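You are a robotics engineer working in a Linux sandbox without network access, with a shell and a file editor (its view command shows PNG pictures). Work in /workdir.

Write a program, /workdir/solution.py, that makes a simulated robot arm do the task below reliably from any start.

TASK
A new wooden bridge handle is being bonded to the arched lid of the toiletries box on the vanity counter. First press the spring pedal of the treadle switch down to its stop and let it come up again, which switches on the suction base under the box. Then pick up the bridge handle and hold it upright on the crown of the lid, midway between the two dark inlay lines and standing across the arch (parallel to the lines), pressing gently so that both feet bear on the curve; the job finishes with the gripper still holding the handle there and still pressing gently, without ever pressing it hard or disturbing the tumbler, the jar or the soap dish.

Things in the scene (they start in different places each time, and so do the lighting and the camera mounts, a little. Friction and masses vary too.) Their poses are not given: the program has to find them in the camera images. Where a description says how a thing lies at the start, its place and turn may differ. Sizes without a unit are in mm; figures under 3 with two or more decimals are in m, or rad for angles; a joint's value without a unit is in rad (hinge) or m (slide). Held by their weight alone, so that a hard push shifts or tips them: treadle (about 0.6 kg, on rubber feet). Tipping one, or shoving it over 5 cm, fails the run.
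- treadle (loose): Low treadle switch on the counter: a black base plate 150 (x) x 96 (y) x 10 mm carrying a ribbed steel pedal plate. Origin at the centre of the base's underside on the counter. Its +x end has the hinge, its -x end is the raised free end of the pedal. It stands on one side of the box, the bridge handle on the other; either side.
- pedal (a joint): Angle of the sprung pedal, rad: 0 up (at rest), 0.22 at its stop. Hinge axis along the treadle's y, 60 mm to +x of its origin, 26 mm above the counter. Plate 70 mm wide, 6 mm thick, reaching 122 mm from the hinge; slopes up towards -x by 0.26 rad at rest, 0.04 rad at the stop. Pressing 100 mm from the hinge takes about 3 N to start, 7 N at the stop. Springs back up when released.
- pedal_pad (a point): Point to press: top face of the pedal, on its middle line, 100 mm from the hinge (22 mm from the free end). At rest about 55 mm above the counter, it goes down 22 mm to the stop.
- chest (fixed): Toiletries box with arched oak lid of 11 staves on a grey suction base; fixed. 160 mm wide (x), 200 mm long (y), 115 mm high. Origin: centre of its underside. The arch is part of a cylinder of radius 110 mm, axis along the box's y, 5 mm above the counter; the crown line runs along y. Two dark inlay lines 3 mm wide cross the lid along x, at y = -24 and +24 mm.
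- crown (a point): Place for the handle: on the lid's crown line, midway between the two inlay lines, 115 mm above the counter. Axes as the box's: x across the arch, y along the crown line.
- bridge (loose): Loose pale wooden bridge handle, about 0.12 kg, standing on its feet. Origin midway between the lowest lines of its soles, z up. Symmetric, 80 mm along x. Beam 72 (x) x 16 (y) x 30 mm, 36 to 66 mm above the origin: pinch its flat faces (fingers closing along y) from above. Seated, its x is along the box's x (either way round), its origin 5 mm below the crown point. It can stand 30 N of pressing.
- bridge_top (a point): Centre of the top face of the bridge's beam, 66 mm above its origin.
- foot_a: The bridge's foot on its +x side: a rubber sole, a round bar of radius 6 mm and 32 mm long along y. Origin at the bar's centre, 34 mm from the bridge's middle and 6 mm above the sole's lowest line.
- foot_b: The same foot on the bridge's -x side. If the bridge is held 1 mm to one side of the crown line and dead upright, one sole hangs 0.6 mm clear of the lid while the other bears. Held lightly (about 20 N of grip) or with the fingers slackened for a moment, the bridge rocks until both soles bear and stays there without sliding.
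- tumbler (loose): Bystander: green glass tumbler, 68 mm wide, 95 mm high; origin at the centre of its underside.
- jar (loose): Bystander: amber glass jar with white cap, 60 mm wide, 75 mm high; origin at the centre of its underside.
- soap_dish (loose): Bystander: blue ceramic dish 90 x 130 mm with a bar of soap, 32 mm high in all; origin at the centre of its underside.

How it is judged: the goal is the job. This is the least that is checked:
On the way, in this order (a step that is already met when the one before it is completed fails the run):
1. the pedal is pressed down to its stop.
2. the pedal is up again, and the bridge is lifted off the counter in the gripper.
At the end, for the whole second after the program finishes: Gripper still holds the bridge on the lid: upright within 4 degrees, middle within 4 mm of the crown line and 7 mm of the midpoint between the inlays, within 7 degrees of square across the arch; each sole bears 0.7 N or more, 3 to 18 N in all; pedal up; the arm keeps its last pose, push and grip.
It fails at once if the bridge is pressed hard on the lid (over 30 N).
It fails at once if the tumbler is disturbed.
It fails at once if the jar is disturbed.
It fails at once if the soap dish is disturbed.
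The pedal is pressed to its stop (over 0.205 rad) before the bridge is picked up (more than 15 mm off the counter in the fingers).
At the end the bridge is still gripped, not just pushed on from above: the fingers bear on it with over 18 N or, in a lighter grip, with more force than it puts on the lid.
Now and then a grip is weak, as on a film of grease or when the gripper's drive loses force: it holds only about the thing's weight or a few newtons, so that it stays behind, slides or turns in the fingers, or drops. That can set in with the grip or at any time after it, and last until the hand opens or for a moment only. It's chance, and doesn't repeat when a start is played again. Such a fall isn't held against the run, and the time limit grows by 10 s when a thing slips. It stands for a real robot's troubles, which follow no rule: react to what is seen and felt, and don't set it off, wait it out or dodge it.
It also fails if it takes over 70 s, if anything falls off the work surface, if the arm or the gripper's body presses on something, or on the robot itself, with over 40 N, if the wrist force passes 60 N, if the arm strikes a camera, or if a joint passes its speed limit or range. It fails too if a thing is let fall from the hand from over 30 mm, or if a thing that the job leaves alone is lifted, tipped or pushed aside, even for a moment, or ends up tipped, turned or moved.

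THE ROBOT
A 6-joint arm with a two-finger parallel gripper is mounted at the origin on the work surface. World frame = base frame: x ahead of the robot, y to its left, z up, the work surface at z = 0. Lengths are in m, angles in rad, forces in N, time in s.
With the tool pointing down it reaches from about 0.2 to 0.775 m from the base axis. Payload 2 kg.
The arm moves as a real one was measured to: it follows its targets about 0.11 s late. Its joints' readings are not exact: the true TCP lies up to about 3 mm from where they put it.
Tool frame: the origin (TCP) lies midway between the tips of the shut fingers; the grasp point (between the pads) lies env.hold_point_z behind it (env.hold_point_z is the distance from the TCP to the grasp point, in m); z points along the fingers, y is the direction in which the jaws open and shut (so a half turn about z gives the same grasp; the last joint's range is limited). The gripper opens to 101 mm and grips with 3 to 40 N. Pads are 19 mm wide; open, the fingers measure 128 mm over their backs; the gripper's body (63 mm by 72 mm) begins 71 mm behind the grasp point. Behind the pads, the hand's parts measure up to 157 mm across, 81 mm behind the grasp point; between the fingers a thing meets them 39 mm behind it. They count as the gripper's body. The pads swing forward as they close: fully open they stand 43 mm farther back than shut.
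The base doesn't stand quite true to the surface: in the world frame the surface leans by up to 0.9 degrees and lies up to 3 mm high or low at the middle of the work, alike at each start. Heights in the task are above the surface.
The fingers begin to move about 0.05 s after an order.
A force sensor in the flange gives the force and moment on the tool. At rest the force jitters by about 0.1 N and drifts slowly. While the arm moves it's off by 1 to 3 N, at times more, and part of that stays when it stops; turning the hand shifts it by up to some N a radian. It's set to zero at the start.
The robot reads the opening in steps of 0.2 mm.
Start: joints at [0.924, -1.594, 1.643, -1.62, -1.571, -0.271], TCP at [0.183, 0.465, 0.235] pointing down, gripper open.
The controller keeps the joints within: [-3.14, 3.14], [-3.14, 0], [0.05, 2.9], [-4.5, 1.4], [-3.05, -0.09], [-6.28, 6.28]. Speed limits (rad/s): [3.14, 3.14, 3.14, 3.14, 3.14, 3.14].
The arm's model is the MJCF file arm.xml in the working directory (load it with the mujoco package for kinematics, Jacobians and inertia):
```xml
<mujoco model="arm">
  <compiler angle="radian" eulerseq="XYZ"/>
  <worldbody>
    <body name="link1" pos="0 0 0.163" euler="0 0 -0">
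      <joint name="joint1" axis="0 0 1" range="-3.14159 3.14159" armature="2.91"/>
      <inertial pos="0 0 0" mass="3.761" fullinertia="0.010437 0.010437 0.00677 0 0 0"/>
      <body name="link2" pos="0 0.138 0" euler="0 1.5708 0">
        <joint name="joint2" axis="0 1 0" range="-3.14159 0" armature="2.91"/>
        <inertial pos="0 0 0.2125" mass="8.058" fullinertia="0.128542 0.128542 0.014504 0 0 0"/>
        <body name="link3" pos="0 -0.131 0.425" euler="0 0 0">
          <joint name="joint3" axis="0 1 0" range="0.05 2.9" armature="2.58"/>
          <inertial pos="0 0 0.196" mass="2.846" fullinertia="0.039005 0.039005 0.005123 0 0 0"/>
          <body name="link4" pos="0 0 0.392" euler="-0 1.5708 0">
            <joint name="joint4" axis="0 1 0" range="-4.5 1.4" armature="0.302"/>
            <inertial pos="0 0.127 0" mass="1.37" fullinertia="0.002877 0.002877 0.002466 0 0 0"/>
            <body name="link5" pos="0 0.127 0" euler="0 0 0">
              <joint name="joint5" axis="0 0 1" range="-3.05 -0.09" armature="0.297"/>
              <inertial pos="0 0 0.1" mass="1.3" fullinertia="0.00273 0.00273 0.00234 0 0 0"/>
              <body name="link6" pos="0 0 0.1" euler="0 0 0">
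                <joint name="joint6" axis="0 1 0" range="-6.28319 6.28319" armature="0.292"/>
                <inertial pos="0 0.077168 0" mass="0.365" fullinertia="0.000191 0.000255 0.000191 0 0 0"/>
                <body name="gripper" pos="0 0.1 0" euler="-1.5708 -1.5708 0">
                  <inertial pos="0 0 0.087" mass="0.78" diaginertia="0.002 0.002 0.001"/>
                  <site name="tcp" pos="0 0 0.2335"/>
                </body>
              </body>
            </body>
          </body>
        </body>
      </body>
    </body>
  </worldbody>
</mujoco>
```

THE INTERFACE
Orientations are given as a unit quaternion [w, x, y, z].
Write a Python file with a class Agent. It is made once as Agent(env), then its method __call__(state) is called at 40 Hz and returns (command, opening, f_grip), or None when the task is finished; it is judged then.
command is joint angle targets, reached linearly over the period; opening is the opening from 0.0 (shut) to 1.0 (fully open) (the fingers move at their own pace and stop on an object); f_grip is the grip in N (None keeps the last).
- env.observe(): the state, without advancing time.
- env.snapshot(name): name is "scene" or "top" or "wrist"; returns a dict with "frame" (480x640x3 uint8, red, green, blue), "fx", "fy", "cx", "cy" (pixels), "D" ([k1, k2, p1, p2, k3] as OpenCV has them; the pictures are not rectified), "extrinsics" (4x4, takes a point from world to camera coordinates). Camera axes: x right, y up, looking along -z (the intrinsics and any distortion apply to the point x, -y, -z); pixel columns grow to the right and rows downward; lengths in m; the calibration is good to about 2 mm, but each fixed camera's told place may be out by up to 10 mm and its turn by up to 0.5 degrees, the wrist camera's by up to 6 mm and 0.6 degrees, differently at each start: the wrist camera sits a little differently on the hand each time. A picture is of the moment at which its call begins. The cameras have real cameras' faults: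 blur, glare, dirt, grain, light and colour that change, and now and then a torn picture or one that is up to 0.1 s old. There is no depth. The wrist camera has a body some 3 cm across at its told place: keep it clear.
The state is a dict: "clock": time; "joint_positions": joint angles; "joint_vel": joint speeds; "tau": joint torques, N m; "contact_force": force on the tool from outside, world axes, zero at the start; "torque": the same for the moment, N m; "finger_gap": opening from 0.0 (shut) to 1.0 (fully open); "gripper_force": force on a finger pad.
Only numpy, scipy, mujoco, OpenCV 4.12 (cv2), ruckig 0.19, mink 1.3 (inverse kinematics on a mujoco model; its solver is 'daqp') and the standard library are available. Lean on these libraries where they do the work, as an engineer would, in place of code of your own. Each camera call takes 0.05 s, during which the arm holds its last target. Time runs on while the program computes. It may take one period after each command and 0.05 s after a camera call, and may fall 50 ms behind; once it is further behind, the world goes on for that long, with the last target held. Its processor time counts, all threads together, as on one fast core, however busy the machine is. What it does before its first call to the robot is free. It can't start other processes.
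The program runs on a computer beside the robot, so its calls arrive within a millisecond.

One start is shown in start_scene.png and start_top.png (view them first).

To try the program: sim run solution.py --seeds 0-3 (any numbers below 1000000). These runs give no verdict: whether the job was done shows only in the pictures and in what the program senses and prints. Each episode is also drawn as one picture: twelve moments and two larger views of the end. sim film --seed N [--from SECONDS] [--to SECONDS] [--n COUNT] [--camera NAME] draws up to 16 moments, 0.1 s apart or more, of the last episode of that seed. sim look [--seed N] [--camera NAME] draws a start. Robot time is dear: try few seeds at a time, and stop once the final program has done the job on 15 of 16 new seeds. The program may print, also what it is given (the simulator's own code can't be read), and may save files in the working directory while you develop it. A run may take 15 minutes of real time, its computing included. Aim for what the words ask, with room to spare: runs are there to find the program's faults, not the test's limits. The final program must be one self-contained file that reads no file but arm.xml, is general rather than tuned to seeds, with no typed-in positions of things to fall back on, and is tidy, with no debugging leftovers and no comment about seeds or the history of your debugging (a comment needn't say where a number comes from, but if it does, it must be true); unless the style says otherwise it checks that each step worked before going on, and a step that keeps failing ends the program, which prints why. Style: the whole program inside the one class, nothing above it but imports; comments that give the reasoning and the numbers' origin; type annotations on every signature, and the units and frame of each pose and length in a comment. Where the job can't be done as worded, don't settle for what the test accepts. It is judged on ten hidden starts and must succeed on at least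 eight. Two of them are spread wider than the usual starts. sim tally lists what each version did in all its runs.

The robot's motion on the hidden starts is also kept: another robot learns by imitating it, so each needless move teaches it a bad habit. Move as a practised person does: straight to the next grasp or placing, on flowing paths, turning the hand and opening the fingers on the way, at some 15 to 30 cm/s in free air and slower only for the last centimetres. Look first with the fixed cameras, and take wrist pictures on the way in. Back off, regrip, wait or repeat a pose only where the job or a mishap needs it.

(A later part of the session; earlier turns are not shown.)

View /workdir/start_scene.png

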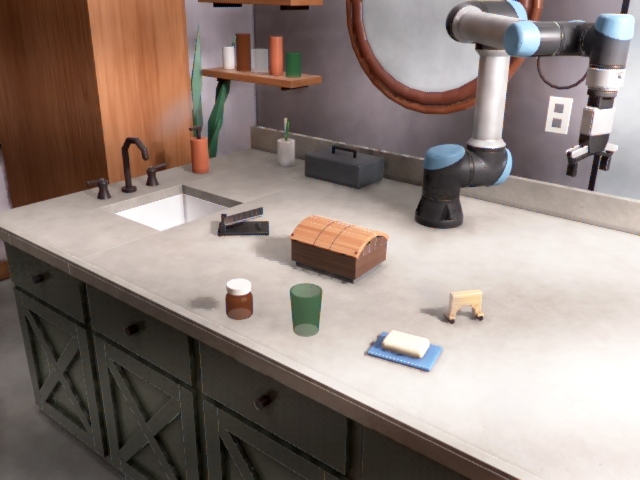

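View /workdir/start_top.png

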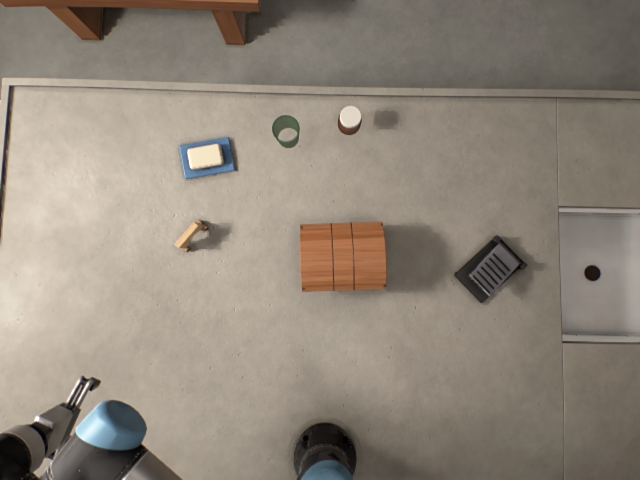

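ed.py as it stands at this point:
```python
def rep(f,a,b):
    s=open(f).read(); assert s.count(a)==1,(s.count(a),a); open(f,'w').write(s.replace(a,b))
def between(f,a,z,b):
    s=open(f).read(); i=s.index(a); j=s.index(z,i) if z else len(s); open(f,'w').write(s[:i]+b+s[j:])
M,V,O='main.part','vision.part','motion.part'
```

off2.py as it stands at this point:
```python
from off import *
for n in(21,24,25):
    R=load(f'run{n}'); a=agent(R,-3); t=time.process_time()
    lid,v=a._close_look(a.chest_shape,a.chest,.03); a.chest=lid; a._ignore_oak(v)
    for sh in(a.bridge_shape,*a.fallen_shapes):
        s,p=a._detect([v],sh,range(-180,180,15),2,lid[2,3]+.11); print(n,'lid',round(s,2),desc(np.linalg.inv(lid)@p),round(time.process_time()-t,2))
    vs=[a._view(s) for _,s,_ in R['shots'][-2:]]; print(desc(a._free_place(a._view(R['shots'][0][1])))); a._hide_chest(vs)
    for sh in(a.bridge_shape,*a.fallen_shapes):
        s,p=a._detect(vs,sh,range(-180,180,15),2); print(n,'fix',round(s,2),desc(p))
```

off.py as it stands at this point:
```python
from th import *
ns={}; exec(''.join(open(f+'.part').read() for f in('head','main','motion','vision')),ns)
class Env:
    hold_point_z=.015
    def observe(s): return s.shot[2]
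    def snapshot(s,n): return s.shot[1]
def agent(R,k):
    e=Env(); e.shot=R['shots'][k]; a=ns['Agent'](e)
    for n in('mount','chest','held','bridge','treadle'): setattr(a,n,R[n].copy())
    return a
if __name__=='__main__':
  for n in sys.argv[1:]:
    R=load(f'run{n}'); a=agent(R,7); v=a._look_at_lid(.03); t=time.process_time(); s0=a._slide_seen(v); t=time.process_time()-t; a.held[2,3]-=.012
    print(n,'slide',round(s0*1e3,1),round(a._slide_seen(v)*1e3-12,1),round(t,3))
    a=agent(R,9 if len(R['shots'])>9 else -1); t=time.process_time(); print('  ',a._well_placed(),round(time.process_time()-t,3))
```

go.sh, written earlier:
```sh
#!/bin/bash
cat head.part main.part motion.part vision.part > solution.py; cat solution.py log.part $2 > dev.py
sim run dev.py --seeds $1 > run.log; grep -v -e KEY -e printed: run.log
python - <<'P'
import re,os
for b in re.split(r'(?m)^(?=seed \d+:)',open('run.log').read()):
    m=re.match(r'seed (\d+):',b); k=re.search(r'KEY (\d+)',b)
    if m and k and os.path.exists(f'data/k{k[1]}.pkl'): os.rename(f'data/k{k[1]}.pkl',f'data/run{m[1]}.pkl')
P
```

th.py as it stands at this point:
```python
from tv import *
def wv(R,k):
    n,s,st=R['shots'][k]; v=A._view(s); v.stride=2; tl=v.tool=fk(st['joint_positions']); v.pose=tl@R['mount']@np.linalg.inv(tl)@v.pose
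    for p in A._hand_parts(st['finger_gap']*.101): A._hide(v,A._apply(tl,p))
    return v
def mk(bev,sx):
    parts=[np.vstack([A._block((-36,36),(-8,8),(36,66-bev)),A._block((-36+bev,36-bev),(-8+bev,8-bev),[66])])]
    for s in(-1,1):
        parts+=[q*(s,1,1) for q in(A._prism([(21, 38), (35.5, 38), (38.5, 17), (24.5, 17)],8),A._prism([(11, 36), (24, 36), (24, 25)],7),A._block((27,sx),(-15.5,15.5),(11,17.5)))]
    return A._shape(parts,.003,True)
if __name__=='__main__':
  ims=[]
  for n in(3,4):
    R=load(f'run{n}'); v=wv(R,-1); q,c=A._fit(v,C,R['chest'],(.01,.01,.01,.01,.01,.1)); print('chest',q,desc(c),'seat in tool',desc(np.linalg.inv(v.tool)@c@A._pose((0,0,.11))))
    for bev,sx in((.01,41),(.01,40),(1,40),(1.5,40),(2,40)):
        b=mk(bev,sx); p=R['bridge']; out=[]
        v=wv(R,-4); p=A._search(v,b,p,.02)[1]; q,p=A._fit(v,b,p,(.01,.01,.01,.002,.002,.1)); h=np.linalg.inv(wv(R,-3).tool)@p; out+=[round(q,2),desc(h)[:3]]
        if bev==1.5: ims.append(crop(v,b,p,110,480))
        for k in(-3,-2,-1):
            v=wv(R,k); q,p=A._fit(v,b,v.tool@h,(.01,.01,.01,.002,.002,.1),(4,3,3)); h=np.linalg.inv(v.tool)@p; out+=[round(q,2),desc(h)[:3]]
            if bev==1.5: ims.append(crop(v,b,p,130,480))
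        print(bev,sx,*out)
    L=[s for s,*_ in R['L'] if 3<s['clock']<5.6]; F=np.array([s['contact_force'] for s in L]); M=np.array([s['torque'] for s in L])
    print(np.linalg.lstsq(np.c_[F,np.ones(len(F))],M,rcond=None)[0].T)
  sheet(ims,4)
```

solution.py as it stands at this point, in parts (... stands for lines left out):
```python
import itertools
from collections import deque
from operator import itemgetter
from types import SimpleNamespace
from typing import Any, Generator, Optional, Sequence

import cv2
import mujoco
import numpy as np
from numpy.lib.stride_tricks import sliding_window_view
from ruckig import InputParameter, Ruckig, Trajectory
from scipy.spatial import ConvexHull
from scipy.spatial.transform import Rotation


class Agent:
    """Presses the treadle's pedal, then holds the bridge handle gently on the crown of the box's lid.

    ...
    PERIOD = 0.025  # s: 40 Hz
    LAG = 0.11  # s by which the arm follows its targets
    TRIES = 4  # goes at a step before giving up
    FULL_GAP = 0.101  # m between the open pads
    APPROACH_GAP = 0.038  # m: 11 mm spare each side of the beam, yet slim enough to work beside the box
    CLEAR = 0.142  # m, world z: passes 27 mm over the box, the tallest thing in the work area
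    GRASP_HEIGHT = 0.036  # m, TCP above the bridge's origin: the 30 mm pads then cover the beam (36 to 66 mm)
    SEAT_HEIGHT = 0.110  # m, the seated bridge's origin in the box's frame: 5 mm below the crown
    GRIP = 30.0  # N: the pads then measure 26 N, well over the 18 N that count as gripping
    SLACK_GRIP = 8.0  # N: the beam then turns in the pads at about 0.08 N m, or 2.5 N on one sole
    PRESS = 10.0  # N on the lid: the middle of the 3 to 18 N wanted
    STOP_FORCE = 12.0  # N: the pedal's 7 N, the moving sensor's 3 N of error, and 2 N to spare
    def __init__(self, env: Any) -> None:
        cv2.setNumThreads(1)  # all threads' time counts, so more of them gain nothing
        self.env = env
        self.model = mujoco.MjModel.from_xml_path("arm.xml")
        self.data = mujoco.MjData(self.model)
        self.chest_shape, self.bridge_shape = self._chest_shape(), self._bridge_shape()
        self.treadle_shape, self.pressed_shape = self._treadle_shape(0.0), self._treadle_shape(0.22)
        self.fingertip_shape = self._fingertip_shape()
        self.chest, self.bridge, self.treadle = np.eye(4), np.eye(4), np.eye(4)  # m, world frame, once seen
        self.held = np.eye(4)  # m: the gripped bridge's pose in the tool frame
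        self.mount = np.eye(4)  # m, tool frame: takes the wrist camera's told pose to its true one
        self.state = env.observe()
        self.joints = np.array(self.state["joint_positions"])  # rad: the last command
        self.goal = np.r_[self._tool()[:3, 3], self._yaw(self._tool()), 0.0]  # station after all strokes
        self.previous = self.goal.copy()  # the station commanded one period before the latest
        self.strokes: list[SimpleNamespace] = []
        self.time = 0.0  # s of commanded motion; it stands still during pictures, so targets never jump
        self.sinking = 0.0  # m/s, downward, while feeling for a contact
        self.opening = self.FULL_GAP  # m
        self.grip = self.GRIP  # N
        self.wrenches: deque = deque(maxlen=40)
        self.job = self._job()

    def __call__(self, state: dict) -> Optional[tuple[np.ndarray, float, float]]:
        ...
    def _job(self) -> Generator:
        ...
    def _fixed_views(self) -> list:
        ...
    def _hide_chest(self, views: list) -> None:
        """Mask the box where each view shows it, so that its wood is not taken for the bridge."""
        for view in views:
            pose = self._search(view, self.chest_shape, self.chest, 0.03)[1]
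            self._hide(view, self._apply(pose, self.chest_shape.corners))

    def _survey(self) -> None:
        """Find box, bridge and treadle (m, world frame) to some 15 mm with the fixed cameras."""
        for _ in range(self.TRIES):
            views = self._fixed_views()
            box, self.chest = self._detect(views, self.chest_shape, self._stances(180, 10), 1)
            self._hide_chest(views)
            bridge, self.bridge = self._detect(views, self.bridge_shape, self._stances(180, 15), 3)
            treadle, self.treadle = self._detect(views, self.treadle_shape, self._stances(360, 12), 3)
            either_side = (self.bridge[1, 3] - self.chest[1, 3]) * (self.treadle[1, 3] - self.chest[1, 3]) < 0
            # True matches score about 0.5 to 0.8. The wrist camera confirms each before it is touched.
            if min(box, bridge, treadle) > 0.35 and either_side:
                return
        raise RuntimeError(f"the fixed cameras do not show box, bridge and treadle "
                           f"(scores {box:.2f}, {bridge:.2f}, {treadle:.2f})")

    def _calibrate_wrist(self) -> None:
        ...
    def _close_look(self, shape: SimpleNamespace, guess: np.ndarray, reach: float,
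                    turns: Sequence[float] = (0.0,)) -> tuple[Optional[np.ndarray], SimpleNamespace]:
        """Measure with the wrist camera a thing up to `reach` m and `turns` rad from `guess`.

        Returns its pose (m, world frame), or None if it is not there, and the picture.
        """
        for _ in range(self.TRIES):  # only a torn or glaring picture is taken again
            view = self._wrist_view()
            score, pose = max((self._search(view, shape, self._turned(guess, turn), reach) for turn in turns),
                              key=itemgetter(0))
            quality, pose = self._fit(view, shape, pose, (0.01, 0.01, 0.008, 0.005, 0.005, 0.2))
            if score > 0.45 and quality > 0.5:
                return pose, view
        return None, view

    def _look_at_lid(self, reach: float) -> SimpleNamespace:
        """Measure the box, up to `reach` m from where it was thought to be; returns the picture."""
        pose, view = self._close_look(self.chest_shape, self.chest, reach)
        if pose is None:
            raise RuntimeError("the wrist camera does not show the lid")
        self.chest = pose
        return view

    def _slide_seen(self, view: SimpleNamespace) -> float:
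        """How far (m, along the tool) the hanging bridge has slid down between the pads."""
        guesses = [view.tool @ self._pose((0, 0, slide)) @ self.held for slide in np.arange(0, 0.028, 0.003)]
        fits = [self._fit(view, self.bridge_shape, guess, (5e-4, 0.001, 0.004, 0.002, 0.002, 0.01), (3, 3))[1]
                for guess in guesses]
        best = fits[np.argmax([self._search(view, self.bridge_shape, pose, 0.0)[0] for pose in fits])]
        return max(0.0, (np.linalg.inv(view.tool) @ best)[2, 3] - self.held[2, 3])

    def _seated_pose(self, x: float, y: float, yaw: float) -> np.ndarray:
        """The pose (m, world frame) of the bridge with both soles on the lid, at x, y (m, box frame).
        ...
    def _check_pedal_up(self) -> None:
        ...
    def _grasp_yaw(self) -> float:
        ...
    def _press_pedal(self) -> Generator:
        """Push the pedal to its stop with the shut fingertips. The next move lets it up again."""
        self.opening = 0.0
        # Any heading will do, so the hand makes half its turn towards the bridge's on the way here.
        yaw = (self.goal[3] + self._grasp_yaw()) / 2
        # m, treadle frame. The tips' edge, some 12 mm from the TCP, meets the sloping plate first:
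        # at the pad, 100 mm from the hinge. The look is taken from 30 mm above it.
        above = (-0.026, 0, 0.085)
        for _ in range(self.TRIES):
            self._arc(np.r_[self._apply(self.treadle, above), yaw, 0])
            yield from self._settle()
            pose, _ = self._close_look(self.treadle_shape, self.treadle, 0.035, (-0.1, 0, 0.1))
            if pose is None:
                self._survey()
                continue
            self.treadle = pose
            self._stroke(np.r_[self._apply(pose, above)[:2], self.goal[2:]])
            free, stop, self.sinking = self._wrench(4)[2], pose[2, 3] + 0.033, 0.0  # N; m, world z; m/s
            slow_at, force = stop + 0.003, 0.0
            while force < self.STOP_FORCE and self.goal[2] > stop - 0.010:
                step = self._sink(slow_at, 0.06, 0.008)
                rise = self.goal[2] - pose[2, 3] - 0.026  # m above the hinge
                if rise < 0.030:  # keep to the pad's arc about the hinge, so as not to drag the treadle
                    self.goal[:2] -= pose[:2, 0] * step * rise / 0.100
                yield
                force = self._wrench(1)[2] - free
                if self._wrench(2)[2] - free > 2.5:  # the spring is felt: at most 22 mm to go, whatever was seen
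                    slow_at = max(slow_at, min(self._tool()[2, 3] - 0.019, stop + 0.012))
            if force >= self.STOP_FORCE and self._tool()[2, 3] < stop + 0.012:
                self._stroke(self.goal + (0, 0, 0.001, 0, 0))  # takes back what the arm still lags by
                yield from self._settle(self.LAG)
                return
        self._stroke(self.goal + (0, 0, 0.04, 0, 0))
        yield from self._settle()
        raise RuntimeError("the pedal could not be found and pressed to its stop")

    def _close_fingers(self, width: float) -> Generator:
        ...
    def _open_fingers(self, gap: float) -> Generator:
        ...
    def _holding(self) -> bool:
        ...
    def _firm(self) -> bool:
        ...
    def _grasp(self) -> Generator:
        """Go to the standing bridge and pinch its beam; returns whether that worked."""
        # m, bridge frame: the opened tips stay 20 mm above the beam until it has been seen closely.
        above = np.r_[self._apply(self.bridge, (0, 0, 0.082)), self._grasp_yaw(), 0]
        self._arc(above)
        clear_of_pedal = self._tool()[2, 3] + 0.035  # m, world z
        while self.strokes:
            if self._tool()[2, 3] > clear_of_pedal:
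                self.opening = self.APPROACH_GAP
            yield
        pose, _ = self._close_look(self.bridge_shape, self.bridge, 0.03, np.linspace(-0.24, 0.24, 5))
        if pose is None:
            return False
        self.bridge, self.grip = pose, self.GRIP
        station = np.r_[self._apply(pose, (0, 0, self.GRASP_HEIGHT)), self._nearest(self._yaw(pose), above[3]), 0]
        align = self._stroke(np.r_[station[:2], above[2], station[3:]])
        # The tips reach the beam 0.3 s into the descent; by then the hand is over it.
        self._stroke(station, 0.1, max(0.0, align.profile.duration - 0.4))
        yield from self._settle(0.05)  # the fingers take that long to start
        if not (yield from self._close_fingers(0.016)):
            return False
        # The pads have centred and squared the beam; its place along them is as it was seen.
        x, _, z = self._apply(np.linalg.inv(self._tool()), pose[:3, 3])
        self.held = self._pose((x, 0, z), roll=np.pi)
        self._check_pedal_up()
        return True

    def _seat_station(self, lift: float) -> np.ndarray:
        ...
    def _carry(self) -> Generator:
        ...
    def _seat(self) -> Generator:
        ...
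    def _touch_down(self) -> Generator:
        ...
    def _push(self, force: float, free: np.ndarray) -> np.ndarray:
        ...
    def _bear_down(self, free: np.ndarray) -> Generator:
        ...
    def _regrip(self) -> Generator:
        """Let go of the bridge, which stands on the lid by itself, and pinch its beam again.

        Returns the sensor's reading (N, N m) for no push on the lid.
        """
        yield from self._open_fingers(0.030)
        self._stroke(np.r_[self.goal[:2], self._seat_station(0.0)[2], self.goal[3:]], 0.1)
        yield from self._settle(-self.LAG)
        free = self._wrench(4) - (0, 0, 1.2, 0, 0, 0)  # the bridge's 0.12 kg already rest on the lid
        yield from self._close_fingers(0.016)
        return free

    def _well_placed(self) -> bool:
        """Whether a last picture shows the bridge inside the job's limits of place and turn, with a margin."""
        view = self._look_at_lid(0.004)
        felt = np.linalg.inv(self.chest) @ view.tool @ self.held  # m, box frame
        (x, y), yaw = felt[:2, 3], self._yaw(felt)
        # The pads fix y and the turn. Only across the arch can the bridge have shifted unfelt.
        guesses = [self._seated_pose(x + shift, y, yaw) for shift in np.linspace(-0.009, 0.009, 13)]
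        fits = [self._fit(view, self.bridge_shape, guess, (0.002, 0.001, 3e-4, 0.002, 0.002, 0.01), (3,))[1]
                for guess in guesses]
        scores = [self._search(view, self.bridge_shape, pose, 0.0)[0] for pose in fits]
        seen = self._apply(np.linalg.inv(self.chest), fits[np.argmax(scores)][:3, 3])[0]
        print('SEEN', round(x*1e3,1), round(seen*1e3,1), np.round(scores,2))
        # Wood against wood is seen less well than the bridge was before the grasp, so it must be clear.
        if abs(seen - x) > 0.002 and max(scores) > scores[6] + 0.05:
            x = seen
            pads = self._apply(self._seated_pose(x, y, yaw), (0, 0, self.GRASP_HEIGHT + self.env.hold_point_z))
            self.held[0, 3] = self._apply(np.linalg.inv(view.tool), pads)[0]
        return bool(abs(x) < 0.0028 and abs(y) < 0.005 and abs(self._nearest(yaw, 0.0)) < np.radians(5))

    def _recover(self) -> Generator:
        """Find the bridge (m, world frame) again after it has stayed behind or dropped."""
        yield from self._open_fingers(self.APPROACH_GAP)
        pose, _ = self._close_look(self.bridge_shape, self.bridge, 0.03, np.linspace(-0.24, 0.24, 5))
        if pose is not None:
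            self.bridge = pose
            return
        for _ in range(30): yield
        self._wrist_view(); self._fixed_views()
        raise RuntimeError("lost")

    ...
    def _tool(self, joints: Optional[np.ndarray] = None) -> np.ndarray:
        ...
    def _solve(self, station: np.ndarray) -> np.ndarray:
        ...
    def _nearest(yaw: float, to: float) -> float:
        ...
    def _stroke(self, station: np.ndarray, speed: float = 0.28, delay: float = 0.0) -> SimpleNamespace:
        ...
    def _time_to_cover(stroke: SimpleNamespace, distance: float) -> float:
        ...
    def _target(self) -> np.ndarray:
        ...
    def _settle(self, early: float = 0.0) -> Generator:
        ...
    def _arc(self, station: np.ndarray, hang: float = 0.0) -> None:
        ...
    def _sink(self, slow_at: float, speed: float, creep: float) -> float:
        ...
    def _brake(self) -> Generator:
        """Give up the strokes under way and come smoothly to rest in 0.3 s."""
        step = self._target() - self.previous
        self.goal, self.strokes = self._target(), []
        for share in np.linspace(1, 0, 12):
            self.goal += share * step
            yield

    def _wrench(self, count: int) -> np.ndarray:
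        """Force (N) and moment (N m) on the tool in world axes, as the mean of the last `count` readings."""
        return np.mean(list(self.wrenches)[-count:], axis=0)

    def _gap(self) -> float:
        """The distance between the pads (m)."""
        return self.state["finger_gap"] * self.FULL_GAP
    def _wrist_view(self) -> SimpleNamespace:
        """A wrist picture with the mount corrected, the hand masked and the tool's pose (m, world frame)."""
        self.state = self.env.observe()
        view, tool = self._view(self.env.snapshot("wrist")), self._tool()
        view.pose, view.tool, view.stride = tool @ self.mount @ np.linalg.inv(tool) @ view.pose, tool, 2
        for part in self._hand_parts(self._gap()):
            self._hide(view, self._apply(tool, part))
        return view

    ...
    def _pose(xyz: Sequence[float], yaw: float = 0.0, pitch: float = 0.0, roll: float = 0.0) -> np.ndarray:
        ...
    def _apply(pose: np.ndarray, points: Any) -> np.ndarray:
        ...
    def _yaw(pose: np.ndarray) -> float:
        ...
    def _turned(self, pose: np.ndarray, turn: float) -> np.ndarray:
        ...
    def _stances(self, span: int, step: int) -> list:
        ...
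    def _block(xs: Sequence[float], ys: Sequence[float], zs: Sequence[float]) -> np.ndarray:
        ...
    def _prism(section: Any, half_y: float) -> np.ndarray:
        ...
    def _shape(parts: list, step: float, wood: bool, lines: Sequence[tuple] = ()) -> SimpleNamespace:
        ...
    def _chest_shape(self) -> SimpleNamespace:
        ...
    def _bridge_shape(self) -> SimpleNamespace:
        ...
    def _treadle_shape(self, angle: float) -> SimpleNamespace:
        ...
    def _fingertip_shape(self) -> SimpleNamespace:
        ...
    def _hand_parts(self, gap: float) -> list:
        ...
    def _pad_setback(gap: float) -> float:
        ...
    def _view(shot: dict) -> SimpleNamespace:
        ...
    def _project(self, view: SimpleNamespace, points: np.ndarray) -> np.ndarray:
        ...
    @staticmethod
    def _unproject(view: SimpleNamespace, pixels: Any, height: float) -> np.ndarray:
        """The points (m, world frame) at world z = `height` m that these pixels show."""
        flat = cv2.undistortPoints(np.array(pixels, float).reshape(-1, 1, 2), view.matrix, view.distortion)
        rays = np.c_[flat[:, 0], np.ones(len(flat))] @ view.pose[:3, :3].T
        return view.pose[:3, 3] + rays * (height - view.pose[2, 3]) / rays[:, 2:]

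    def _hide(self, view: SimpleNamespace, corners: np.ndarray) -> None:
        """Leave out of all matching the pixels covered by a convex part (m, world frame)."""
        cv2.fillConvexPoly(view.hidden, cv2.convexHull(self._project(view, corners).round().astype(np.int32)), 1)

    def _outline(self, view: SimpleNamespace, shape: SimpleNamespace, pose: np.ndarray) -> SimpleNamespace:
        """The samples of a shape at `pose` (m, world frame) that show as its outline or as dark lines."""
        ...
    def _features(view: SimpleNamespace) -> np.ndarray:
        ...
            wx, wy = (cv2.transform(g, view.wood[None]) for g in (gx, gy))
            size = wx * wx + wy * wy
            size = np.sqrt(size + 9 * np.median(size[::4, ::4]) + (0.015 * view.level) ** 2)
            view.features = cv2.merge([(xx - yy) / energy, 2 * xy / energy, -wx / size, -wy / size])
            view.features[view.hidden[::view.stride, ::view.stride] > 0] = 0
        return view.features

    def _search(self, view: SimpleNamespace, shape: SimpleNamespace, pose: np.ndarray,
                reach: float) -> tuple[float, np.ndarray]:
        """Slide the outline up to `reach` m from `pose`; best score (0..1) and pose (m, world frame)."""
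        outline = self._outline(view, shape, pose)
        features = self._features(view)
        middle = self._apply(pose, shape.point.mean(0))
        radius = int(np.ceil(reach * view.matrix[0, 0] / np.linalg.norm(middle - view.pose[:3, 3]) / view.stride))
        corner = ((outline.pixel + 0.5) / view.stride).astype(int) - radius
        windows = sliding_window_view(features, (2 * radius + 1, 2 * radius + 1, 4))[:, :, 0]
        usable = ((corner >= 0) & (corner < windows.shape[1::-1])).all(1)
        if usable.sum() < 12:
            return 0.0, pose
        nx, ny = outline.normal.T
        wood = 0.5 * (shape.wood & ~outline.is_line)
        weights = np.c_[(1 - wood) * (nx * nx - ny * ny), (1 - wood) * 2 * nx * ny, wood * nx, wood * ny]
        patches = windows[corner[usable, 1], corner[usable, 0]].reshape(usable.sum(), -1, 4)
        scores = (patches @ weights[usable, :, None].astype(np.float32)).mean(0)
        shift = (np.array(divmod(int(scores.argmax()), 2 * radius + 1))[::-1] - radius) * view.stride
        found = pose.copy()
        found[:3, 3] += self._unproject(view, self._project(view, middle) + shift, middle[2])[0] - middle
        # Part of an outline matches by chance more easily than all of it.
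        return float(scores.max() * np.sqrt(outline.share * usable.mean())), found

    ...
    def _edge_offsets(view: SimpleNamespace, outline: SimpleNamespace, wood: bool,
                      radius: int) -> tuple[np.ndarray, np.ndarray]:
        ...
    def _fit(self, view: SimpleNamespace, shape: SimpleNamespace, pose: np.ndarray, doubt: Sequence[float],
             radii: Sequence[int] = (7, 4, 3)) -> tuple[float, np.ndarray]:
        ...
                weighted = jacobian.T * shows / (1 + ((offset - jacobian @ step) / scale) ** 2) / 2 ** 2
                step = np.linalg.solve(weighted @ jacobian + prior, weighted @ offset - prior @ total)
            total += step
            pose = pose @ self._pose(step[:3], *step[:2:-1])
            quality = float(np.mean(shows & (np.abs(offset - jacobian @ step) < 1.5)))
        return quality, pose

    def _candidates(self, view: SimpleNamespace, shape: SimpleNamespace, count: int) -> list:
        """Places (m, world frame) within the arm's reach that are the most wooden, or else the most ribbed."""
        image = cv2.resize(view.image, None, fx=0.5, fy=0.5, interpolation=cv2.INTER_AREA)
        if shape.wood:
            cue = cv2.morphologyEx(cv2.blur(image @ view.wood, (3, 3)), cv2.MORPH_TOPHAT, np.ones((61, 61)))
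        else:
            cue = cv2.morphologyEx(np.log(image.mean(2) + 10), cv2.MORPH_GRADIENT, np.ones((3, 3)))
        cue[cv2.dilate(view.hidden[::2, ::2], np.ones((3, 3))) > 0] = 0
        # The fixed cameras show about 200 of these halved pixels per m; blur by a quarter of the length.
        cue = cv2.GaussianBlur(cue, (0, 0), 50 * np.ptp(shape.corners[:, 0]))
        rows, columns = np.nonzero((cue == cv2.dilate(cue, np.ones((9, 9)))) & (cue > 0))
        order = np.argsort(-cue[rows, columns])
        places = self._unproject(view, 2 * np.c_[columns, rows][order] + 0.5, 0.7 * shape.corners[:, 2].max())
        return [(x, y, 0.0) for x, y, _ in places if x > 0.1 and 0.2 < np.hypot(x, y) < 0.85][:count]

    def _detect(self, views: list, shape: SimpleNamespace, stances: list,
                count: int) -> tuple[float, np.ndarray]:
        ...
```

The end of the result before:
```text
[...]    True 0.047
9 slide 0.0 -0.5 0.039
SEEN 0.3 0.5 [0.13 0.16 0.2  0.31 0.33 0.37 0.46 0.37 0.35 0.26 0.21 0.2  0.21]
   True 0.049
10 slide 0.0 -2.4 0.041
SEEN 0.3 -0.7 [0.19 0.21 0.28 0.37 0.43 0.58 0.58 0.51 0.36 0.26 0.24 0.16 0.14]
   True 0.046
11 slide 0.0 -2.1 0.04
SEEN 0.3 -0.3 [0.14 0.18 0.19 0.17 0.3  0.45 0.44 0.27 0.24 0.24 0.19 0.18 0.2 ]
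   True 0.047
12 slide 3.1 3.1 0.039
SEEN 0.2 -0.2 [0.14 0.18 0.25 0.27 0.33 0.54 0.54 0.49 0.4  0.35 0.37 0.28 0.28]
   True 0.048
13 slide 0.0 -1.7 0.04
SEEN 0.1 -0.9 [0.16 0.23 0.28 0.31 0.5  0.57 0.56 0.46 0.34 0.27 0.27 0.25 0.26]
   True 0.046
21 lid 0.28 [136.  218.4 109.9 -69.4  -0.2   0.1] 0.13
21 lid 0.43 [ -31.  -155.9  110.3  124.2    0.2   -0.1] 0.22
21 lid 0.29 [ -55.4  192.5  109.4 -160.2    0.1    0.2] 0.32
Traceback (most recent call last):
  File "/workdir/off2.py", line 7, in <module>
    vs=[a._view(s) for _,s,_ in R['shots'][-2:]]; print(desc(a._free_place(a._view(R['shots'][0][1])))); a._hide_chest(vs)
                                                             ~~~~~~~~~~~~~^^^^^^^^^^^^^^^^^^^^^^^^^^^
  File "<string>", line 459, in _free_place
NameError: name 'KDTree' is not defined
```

```bash
cd /workdir; sed -i 's/import ConvexHull/import ConvexHull, KDTree/' head.part; python - <<'E'
from ed import *
rep(M,'''            score, pose, shape = self._detect_bridge([view], lid[2, 3] + self.SEAT_HEIGHT)
''','''            view.hidden |= 1 - self._cover(view, self._apply(lid, self._block((-60, 60), (-90, 90), (110, 150))))
            score, pose, shape = self._detect_bridge([view], lid[2, 3] + self.SEAT_HEIGHT)
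''')
between(V,"    def _hide(","    def _ignore_oak",'''    def _cover(self, view: SimpleNamespace, corners: np.ndarray) -> np.ndarray:
        """Mask of the pixels covered by a convex part (m, world frame)."""
        hull = cv2.convexHull(self._project(view, corners).round().astype(np.int32))
        return cv2.fillConvexPoly(np.zeros_like(view.hidden), hull, 1)

''')
for f in(M,O):
    s=open(f).read().replace("self._hide(view,","view.hidden |= self._cover(view,"); open(f,'w').write(s)
s=open('th.py').read().replace("A._hide(v,","v.hidden|=A._cover(v,"); open('th.py','w').write(s)
rep(M,"        print('SEEN', round(x*1e3,1), round(seen*1e3,1), np.round(scores,2))\n","")
rep('go.sh',"cat solution.py log.part $2 > dev.py","""sed 's/^        # Wood against wood is seen.*/        print("SEEN",round(x*1e3,1),round(seen*1e3,1),"y",round(y*1e3,1),"yaw",round(np.degrees(yaw),1),round(max(scores),2))/' solution.py | cat - log.part $2 > dev.py""")
E
OMP_NUM_THREADS=1 python off2.py
```

```text
21 lid 0.28 [136.  218.4 109.9 -69.4  -0.2   0.1] 0.12
21 lid 0.43 [ -31.  -155.9  110.3  124.2    0.2   -0.1] 0.23
21 lid 0.29 [ -55.4  192.5  109.4 -160.2    0.1    0.2] 0.35
[ 257.9 -109.     0.    67.1    0.     0. ]
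21 fix 0.45 [ 358.3 -166.4    0.   133.8    0.    -0. ]
21 fix 0.6 [702.7 313.5   0.  172.8   0.    0. ]
21 fix 0.36 [ 333.7 -170.1    0.   167.5    0.    -0. ]
24 lid 0.36 [ 19.   14.6 110.  -92.4   0.1   0. ] 0.18
24 lid 0.36 [-16.9  -6.1 110.  -91.5   0.1   0. ] 0.32
24 lid 0.41 [  8.8  22.8 110.   88.4  -0.1  -0. ] 0.47
[280.   0.   0.  90.   0.   0.]
24 fix 0.34 [ 815.2 -122.1   -0.   -95.     0.     0. ]
24 fix 0.45 [705.2 295.3  -0.   -3.9   0.    0. ]
24 fix 0.72 [ 667.9 -320.3   -0.   -27.    -0.    -0. ]
25 lid 0.28 [-51.4 -96.3 110.   83.5  -0.    0.1] 0.13
25 lid 0.32 [ 41.6  74.6 110.   69.1   0.    0.1] 0.26
25 lid 0.24 [ -81.5 -112.3  110.1  116.6   -0.1    0.1] 0.46
[ 245.7 -134.2    0.    61.4    0.     0. ]
25 fix 0.32 [680.2 290.1  -0.   81.7  -0.   -0. ]
25 fix 0.56 [691.4 296.5   0.  170.1   0.    0. ]
25 fix 0.41 [683.  262.9   0.  169.7   0.   -0. ]
```

```bash
cd /workdir; python - <<'E'
from ed import *
rep(M,'''            if min(box, bridge, treadle) > 0.35 and either_side:
''','''            if min(box, bridge, treadle) > 0.35 and either_side:
                # What shows now away from the bridge, such as the pale soap, is never the fallen bridge.
                around = self._apply(self.bridge, self._block((-65, 65), (-45, 45), (0, 80)))
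                self.scenery = [self._clutter(view) & ~self._cover(view, around) for view in views]
''')
rep(M,"        self.state = env.observe()\n","        self.scenery: list[np.ndarray] = []  # for each fixed camera, a mask of the things that stay put\n        self.state = env.observe()\n")
rep(M,"np.nonzero(np.linalg.norm(self._features(top)[..., :2], axis=2) > 0.75)","np.nonzero(self._clutter(top))")
rep(V,"    def _search(",'''    def _clutter(self, view: SimpleNamespace) -> np.ndarray:
        """Mask of the pixels on and beside clear edges."""
        features = self._features(view)
        return cv2.dilate((cv2.magnitude(features[..., 0], features[..., 1]) > 0.75).astype(np.uint8), np.ones((5, 5)))

    def _search(''')
rep(M,'''        if score <= 0.4:
            self._hide_chest(views)
''','''        if score <= 0.5:
            self._hide_chest(views)
            for view, scenery in zip(views, self.scenery):
                view.hidden, view.features = view.hidden | scenery, None
''')
rep(M,"score > 0.4 and shape","score > 0.5 and shape")
rep(M,"score < 0.3 or","score < 0.35 or")
E
cat > off2.py <<'E'
from off import *
for n in(21,24,25):
    R=load(f'run{n}'); a=agent(R,-3); a._fixed_views=lambda:[a._view(s) for _,s,_ in R['shots'][:2]]; a._survey()
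    lid,v=a._close_look(a.chest_shape,a.chest,.03); a.chest=lid; a._ignore_oak(v);v.hidden |= 1 - a._cover(v, a._apply(lid, a._block((-60, 60), (-90, 90), (110, 150))))
    for sh in(a.bridge_shape,*a.fallen_shapes):
        s,p=a._detect([v],sh,range(-180,180,15),2,lid[2,3]+.11); print(n,'lid',round(s,2),desc(np.linalg.inv(lid)@p))
    vs=[a._view(s) for _,s,_ in R['shots'][-2:]]; print(desc(a._free_place(a._view(R['shots'][0][1])))); a._hide_chest(vs)
    for v,m in zip(vs,a.scenery): v.hidden|=m; v.features=None
    for sh in(a.bridge_shape,*a.fallen_shapes):
        s,p=a._detect(vs,sh,range(-180,180,15),2); print(n,'fix',round(s,2),desc(p))
E
OMP_NUM_THREADS=1 python off2.py
```

```text
21 lid 0.35 [-38.2 -63.4 110.   87.8   0.1  -0.1]
21 lid 0.41 [-21.1 -79.5 110.  -94.6  -0.1   0.1]
21 lid 0.38 [-36.8  21.4 109.9   7.4  -0.1  -0.1]
[ 257.9 -109.     0.    67.1    0.     0. ]
21 fix 0.43 [ 354.7 -164.2   -0.   -29.7   -0.    -0. ]
21 fix 0.37 [ 256.6 -208.1   -0.   122.6   -0.     0. ]
21 fix 0.35 [ 344.5 -168.9    0.   178.7    0.     0. ]
24 lid 0.36 [ 19.   14.6 110.  -92.4   0.1   0. ]
24 lid 0.36 [-16.9  -6.1 110.  -91.5   0.1   0. ]
24 lid 0.41 [  8.8  22.8 110.   88.4  -0.1  -0. ]
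[280.   0.   0.  90.   0.   0.]
24 fix 0.31 [ 637.3 -355.9   -0.  -166.2   -0.    -0. ]
24 fix 0.36 [ 649.4 -319.6    0.   104.3   -0.    -0. ]
24 fix 0.71 [ 667.9 -320.2   -0.   -26.9   -0.    -0. ]
25 lid 0.38 [ 12.  -67.3 109.9 -86.1   0.   -0.1]
25 lid 0.31 [ -6.2 -62.2 110.  174.4  -0.1  -0. ]
25 lid 0.33 [ 12.7 -69.2 109.9 -94.3   0.   -0.1]
[ 245.7 -134.2    0.    61.4    0.     0. ]
25 fix 0.18 [ 68.5 179.9   0.   -0.1   0.   -0. ]
25 fix 0.21 [ 475.4 -227.3   -0.  -144.2   -0.     0. ]
25 fix 0.24 [ 450.6 -217.3   -0.   147.6    0.     0. ]
```

```bash
cd /workdir; python - <<'E'
from off import *
R=load('run21'); a=agent(R,-3); lid,v=a._close_look(a.chest_shape,a.chest,.03); a.chest=lid; w0=v.wood.copy(); a._ignore_oak(v)
v.hidden |= 1 - a._cover(v, a._apply(lid, a._block((-60, 60), (-90, 90), (110, 150))))
print([a._apply(np.linalg.inv(lid),c) for c in a._candidates(v,a.bridge_shape,5,.107)])
for y in(-.3,-.2,-.1,0,.1,.2,.3):
  for s in(-1,1):
    sc,p=a._search(v,a.bridge_shape,a._seated_pose(0,s*.02,y),.02); print(y,round(sc,2),desc(np.linalg.inv(lid)@p))
sheet([np.clip(100+w,0,255).astype('u1')[...,None].repeat(3,2) for w in(w0,v.wood,v.wood-60*v.hidden)],3)
E
```

View /workdir/pics/w.png

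```text
[array([-0.0304, -0.0501,  0.1099]), array([-0.0515,  0.013 ,  0.1097]), array([-0.0305,  0.015 ,  0.1097]), array([-0.0329,  0.0714,  0.1096]), array([-0.0518,  0.0722,  0.1095])]
-0.3 0.14 [-17.4 -35.8 110.  -17.2   0.    0. ]
-0.3 0.29 [-14.9   7.5 110.  -17.2   0.    0. ]
-0.2 0.16 [-19.8 -31.  110.  -11.5   0.    0. ]
-0.2 0.25 [-16.1   8.6 110.  -11.5   0.    0. ]
-0.1 0.19 [-19.8 -28.8 110.   -5.7   0.    0. ]
-0.1 0.25 [-14.9  12.  110.   -5.7   0.    0. ]
0 0.25 [-18.6 -36.8 110.   -0.    0.   -0. ]
0 0.29 [-17.4  15.4 110.   -0.    0.   -0. ]
0.1 0.18 [-18.6 -26.6 110.    5.7   0.    0. ]
0.1 0.4 [-17.4  24.4 109.9   5.7   0.    0. ]
0.2 0.17 [-16.2 -30.2 110.   11.5   0.    0. ]
0.2 0.47 [-18.6  25.5 109.9  11.5   0.    0. ]
0.3 0.17 [-15.  -31.5 110.   17.2   0.    0. ]
0.3 0.3 [-18.6  25.5 109.9  17.2   0.    0. ]
```

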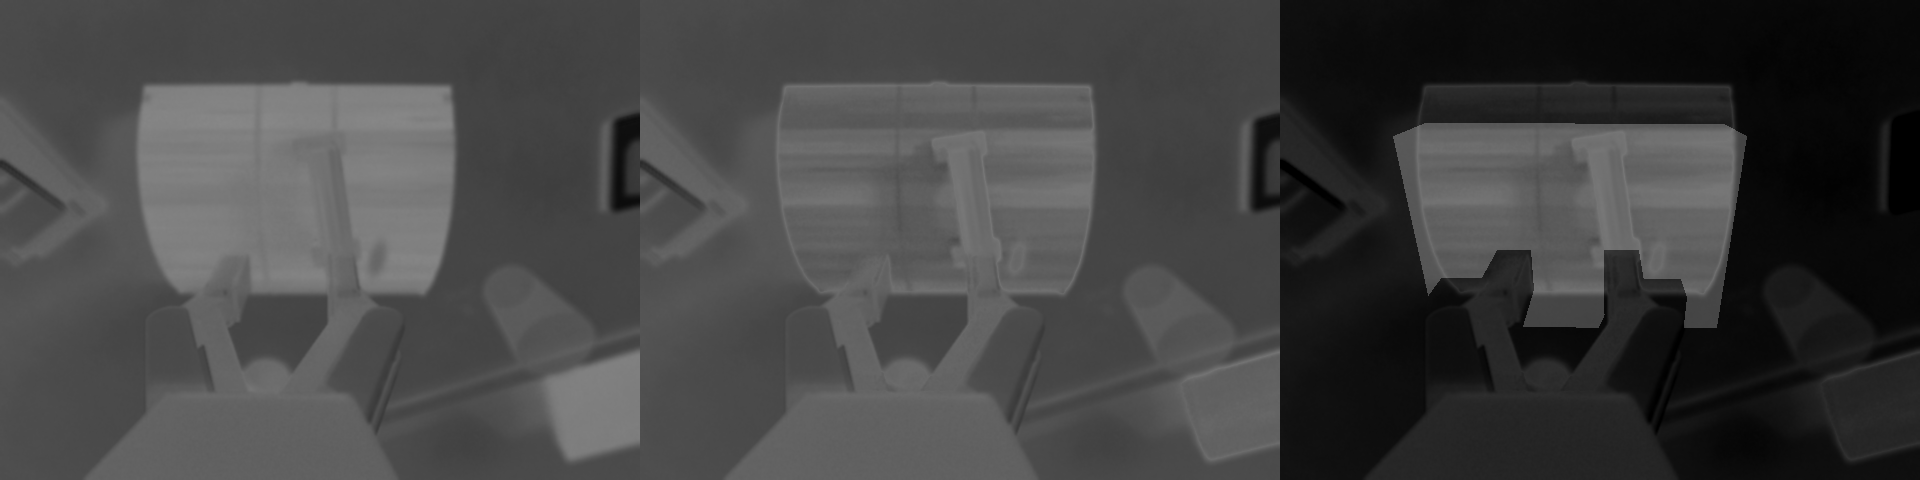

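```bash
cd /workdir; python - <<'E'
from ed import *
between(M,"        if pose is not None:\n            self.bridge = pose\n            return\n        score = 0.0","        if score < 0.35",'''        if pose is None:
            pose = self._find_on_lid()
        if pose is not None:
            self.bridge = pose
            return
        self._arc(self.aside, 0.06)  # high enough to pass over a bridge left on the lid
        yield from self._settle()
        views = self._fixed_views()
        place = self._free_place(views[0])
        self._hide_chest(views)
        for view, scenery in zip(views, self.scenery):
            view.hidden, view.features = view.hidden | scenery, None
        score, pose, shape = max(((*self._detect(views, shape, range(-180, 180, 15), 3), shape)
                                  for shape in (self.bridge_shape, *self.fallen_shapes)), key=itemgetter(0))
''')
between(M,"    def _detect_bridge(","    def _distance_to_chest",'''    def _find_on_lid(self) -> Optional[np.ndarray]:
        """The bridge's pose (m, world frame) if the wrist camera shows it standing on the lid."""
        lid, view = self._close_look(self.chest_shape, self.chest, 0.03)
        if lid is None:
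            return None
        self.chest = lid
        self._ignore_oak(view)
        # It stays standing only near the crown, and roughly across the arch.
        grid = itertools.product(np.linspace(-0.018, 0.018, 4), np.linspace(-0.08, 0.08, 8), np.linspace(-0.5, 0.5, 11))
        score, pose = max((self._search(view, self.bridge_shape, self._seated_pose(*place), 0.012) for place in grid),
                          key=itemgetter(0))
        return pose if score > 0.38 else None

''')
rep(M," and guess[2, 3] < self.SEAT_HEIGHT / 2:\n            raise",":\n            raise")
rep(M,"has dropped out of sight or out of reach","has dropped where it cannot be seen or picked up")
rep(M,"            if guess[2, 3] > self.SEAT_HEIGHT / 2:  # it rests on the lid\n","            if on_lid:\n")
rep(M,"        for _ in range(self.TRIES):  # only a torn","        on_lid = guess[2, 3] > self.SEAT_HEIGHT / 2  # where the bridge's outline is fainter\n        for _ in range(self.TRIES):  # only a torn")
rep(M,"if score > 0.45 and quality","if score > (0.35 if on_lid else 0.45) and quality")
rep(M,'''        x, _, z = self._apply(np.linalg.inv(self._tool()), pose[:3, 3])
        self.held = self._pose((x, 0, z), roll=np.pi)''','''        x, _, z = self._apply(np.linalg.inv(self._tool()) @ pose, (0, 0, 0.051))  # m, tool frame: its middle
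        self.held = self._pose((x, 0, z + 0.051), roll=np.pi)''')
between(M,'''        """Measure the fallen bridge from''',"        yield from self._settle(-self.LAG)\n        return self._close",'''        """Measure the fallen bridge from above, heading `yaw` rad; returns its pose (m, world frame) or None."""
        self._arc(np.r_[guess[:2, 3], self.CLEAR, yaw, 0])
''')
s=open(V).read()
for a,b in [(", count: int, floor: float)",", count: int)"),("(m, world frame, at z = `floor`)","(m, world frame)"),(" * view.stride)\n        rows",")\n        rows"),("floor + 0.7","0.7"),("(x, y, floor)","(x, y, 0.0)"),(", count: int,\n                floor: float = 0.0)",",\n                count: int)"),("resting at world z = `floor` m","on the counter"),("count, floor)","count)"),("(3 * view.stride, 2)","(3, 2)")]:
    assert a in s,a; s=s.replace(a,b)
open(V,'w').write(s)
E
./go.sh 20-21 drop.part | grep -v -e drawn ;./go.sh 24-25 drop.part | grep -v -e drawn
```

```text
seed 20: ran (27.38 s, 0.33 s of it while the program computed)
  peaks (forces smoothed over 0.04 s; joint_speed as a share of its limit): {'wrist_N': 17.37, 'joint_speed': 0.35}
    DROP 0.88 12.4
    BEAR 13.7 False F [0.1 0.1 0.9] M [-0.   -0.02 -0.  ] cop -32.5 moved [0. 0. 0.] pos [  0.   -0.1 135.1] grip 33.3
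    The grip gives way: taking hold afresh while the bridge stands on the lid.
    BEAR 16.3 True F [-1.  -0.1  9.7] M [ 0.03  0.11 -0.  ] cop 26.9 moved [-0.3  0.1 -1.4] pos [  0.3  -0.  109.3] grip 33.1
    SEEN 0.5 7.9 y 0.2 yaw -0.0 0.37
    The bridge sits off its place: setting it down again.
    BEAR 23.2 True F [-1.7  0.1  9.5] M [-0.02  0.15 -0.01] cop 51.7 moved [-0.6  0.1 -1. ] pos [ -0.1  -0.1 113.9] grip 32.7
    SEEN -0.2 5.3 y 0.1 yaw 0.0 0.44
    The bridge sits off its place: setting it down again.
    BEAR 26.0 True F [-2.   0.2  9.6] M [0.02 0.15 0.01] cop 59.7 moved [-0.4  0.  -0.7] pos [  0.1  -0.  115.3] grip 32.6
    SEEN -0.0 -1.0 y -0.1 yaw 0.0 0.44
    Done: the bridge is held on the crown, pressing gently.
    det 0.78 | det 0.63 | det 0.71 | 0.4 finge q0.99 [1.4 2.7 4.3] z239.3 s0.89 | 4.5 tread q0.77 [1.3 0.5 2.8] z2.8 s0.73 | 9.5 bridg q0.88 [-0.3 -1.  -5. ] z-5.0 s0.75 | 12.7 chest q1.00 [-1.3 -0.7 -3.6] z-3.6 s0.75 | slide 0.0 | 13.1 chest q0.99 [0.1 0.1 0.1] z-3.5 s0.76 | 16.3 chest q0.97 [-0.3 -0.2 -0. ] z-3.5 s0.76 | 16.7 chest q0.97 [ 0.1  0.1 -0. ] z-3.6 s0.76 | slide 23.1 | 17.4 chest q0.98 [ 0.1 -1.1 -0.2] z-3.8 s0.78 | 23.2 chest q0.98 [ 0.2 -0.2  0.2] z-3.6 s0.76 | 23.7 chest q0.99 [0.  1.3 0.1] z-3.5 s0.78 | slide 0.0 | 24.1 chest q0.98 [-1.4  0.  -0.1] z-3.6 s0.77 | 26.0 chest q0.97 [0.1 1.3 0. ] z-3.6 s0.77
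seed 21: ran (21.33 s, 0.46 s of it while the program computed)
  peaks (forces smoothed over 0.04 s; joint_speed as a share of its limit): {'wrist_N': 19.12, 'joint_speed': 0.56}
    DROP 0.88 12.2
    BEAR 13.7 False F [-0.2 -0.1  0.9] M [0.01 0.01 0.  ] cop 77.5 moved [0. 0. 0.] pos [  0.    0.  135.2] grip 32.6
    The grip gives way: taking hold afresh while the bridge stands on the lid.
    BEAR 16.4 True F [-0.4 -0.2  9.7] M [ 0.02 -0.12  0.  ] cop 27.8 moved [-0.6 -0.1 -1.3] pos [  0.1  -0.1 109.5] grip 32.3
    SEEN 0.3 -9.1 y 0.2 yaw -180.0 0.26
    The bridge sits off its place: setting it down again.
    BEAR 20.0 True F [-1.3  0.1  9.5] M [ 0.03 -0.11  0.01] cop 61.0 moved [-0.1 -0.  -1. ] pos [  0.5   0.  113.7] grip 33.0
    SEEN 0.7 0.1 y 0.2 yaw -180.0 0.42
    Done: the bridge is held on the crown, pressing gently.
    det 0.71 | det 0.68 | det 0.66 | 0.6 finge q0.99 [0.8 1.3 2.7] z237.7 s0.90 | 4.1 tread q0.76 [2.6 1.2 1.2] z1.2 s0.68 | 9.0 bridg q0.63 [-1.  -2.5 -5.4] z-5.4 s0.76 | 12.5 chest q0.94 [ 0.6  0.7 -3. ] z-3.0 s0.73 | slide 26.8 | 12.8 chest q0.96 [-0.2  0.2 -0.1] z-3.1 s0.75 | 16.4 chest q0.94 [-0.1 -0.2  0.2] z-2.9 s0.76 | 16.8 chest q0.97 [0.1 0.1 0. ] z-2.9 s0.78 | slide 6.0 | 17.4 chest q0.97 [-0.5 -1.3 -0.1] z-3.0 s0.76 | 20.0 chest q0.97 [-0.3 -0.   0. ] z-2.9 s0.76
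2 run
seed 24: stopped at 19.55 s: the program stopped with an error, or used up its computing time (19.55 s, 1.5 s of it while the program computed)
  peaks (forces smoothed over 0.04 s; joint_speed as a share of its limit): {'wrist_N': 18.78, 'joint_speed': 0.25}
    Traceback (most recent call last):
      File "/workdir/dev.py", line 1021, in __call__
        r=super().__call__(st); s.L.append((st,s._target(),s.opening,s.grip))
      File "/workdir/dev.py", line 74, in __call__
        next(self.job)
        ~~~~^^^^^^^^^^
      File "/workdir/dev.py", line 1046, in _job
        try: yield from super()._job()
             ^^^^^^^^^^^^^^^^^^^^^^^^^
      File "/workdir/dev.py", line 95, in _job
        yield from self._recover()
      File "/workdir/dev.py", line 432, in _recover
        pose = yield from self._move_fallen(shape, pose, place)
               ^^^^^^^^^^^^^^^^^^^^^^^^^^^^^^^^^^^^^^^^^^^^^^^^
      File "/workdir/dev.py", line 506, in _move_fallen
        pose = yield from self._look_at_fallen(shape, guess, yaw)
               ^^^^^^^^^^^^^^^^^^^^^^^^^^^^^^^^^^^^^^^^^^^^^^^^^^
      File "/workdir/dev.py", line 493, in _look_at_fallen
        return self._close_look(shape, guess, 0.03, self.TURNS)[0]
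               ~~~~~~~~~~~~~~~~^^^^^^^^^^^^^^^^^^^^^^^^^^^^^^^^
      File "/workdir/dev.py", line 153, in _close_look
        quality, pose = self._fit(view, shape, pose, (0.01, 0.01, 0.008, 0.005, 0.005, 0.2))
                        ~~~~~~~~~^^^^^^^^^^^^^^^^^^^^^^^^^^^^^^^^^^^^^^^^^^^^^^^^^^^^^^^^^^^
      File "/workdir/dev.py", line 1028, in _fit
        n=[k for k,x in vars(s).items() if x is sh][0][:5]; t=np.linalg.inv(v.tool)@r[1]
          ~~~~~~~~~~~~~~~~~~~~~~~~~~~~~~~~~~~~~~~~~^^^
    IndexError: list index out of range
    DROP 0.45 10.0
    The bridge is not in the hand: looking for it.
    The bridge has fallen over: standing it up.
    det 0.79 | det 0.77 | det 0.75 | 0.6 finge q0.99 [-0.8 -0.8 -0.9] z234.1 s0.91 | 2.3 tread q0.71 [-1.   0.6 -1.5] z-1.5 s0.72 | 7.9 bridg q0.79 [ 0.3 -3.1  2.7] z2.7 s0.67 | 11.0 bridg q0.00 [0. 0. 0.] z2.7 s0.03 | 11.1 bridg q0.00 [0. 0. 0.] z2.7 s0.03 | 11.1 bridg q0.00 [0. 0. 0.] z2.7 s0.03 | 11.2 bridg q0.00 [0. 0. 0.] z2.7 s0.03 | 11.2 chest q0.96 [-1.5  0.5 -4.8] z-4.8 s0.63 | det 0.37 | det 0.72 | det 0.38
seed 25: stopped at 19.42 s: the program stopped with an error, or used up its computing time (19.42 s, 1.62 s of it while the program computed)
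  peaks (forces smoothed over 0.04 s; joint_speed as a share of its limit): {'wrist_N': 19.21, 'joint_speed': 0.43}
    Traceback (most recent call last):
      File "/workdir/dev.py", line 1021, in __call__
        r=super().__call__(st); s.L.append((st,s._target(),s.opening,s.grip))
      File "/workdir/dev.py", line 74, in __call__
        next(self.job)
        ~~~~^^^^^^^^^^
      File "/workdir/dev.py", line 1046, in _job
        try: yield from super()._job()
             ^^^^^^^^^^^^^^^^^^^^^^^^^
      File "/workdir/dev.py", line 95, in _job
        yield from self._recover()
      File "/workdir/dev.py", line 432, in _recover
        pose = yield from self._move_fallen(shape, pose, place)
               ^^^^^^^^^^^^^^^^^^^^^^^^^^^^^^^^^^^^^^^^^^^^^^^^
      File "/workdir/dev.py", line 506, in _move_fallen
        pose = yield from self._look_at_fallen(shape, guess, yaw)
               ^^^^^^^^^^^^^^^^^^^^^^^^^^^^^^^^^^^^^^^^^^^^^^^^^^
      File "/workdir/dev.py", line 493, in _look_at_fallen
        return self._close_look(shape, guess, 0.03, self.TURNS)[0]
               ~~~~~~~~~~~~~~~~^^^^^^^^^^^^^^^^^^^^^^^^^^^^^^^^
      File "/workdir/dev.py", line 153, in _close_look
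        quality, pose = self._fit(view, shape, pose, (0.01, 0.01, 0.008, 0.005, 0.005, 0.2))
                        ~~~~~~~~~^^^^^^^^^^^^^^^^^^^^^^^^^^^^^^^^^^^^^^^^^^^^^^^^^^^^^^^^^^^
      File "/workdir/dev.py", line 1028, in _fit
        n=[k for k,x in vars(s).items() if x is sh][0][:5]; t=np.linalg.inv(v.tool)@r[1]
          ~~~~~~~~~~~~~~~~~~~~~~~~~~~~~~~~~~~~~~~~~^^^
    IndexError: list index out of range
    DROP 0.6 10.1
    The bridge is not in the hand: looking for it.
    The bridge has fallen over: standing it up.
    det 0.70 | det 0.73 | det 0.76 | 0.6 finge q1.00 [0.8 1.8 3.2] z238.2 s0.93 | 2.2 tread q0.81 [-2.  -0.6 -3.2] z-3.2 s0.75 | 7.7 bridg q0.80 [-0.8 -0.6 -1.6] z-1.6 s0.80 | 11.1 bridg q0.00 [0. 0. 0.] z-1.6 s0.05 | 11.2 bridg q0.00 [0. 0. 0.] z-1.6 s0.06 | 11.2 bridg q0.00 [0. 0. 0.] z-1.6 s0.06 | 11.3 bridg q0.00 [0. 0. 0.] z-1.6 s0.06 | 11.3 chest q1.00 [-1.3  0.3 -1.9] z-1.9 s0.81 | det 0.30 | det 0.45 | det 0.37
2 run
```

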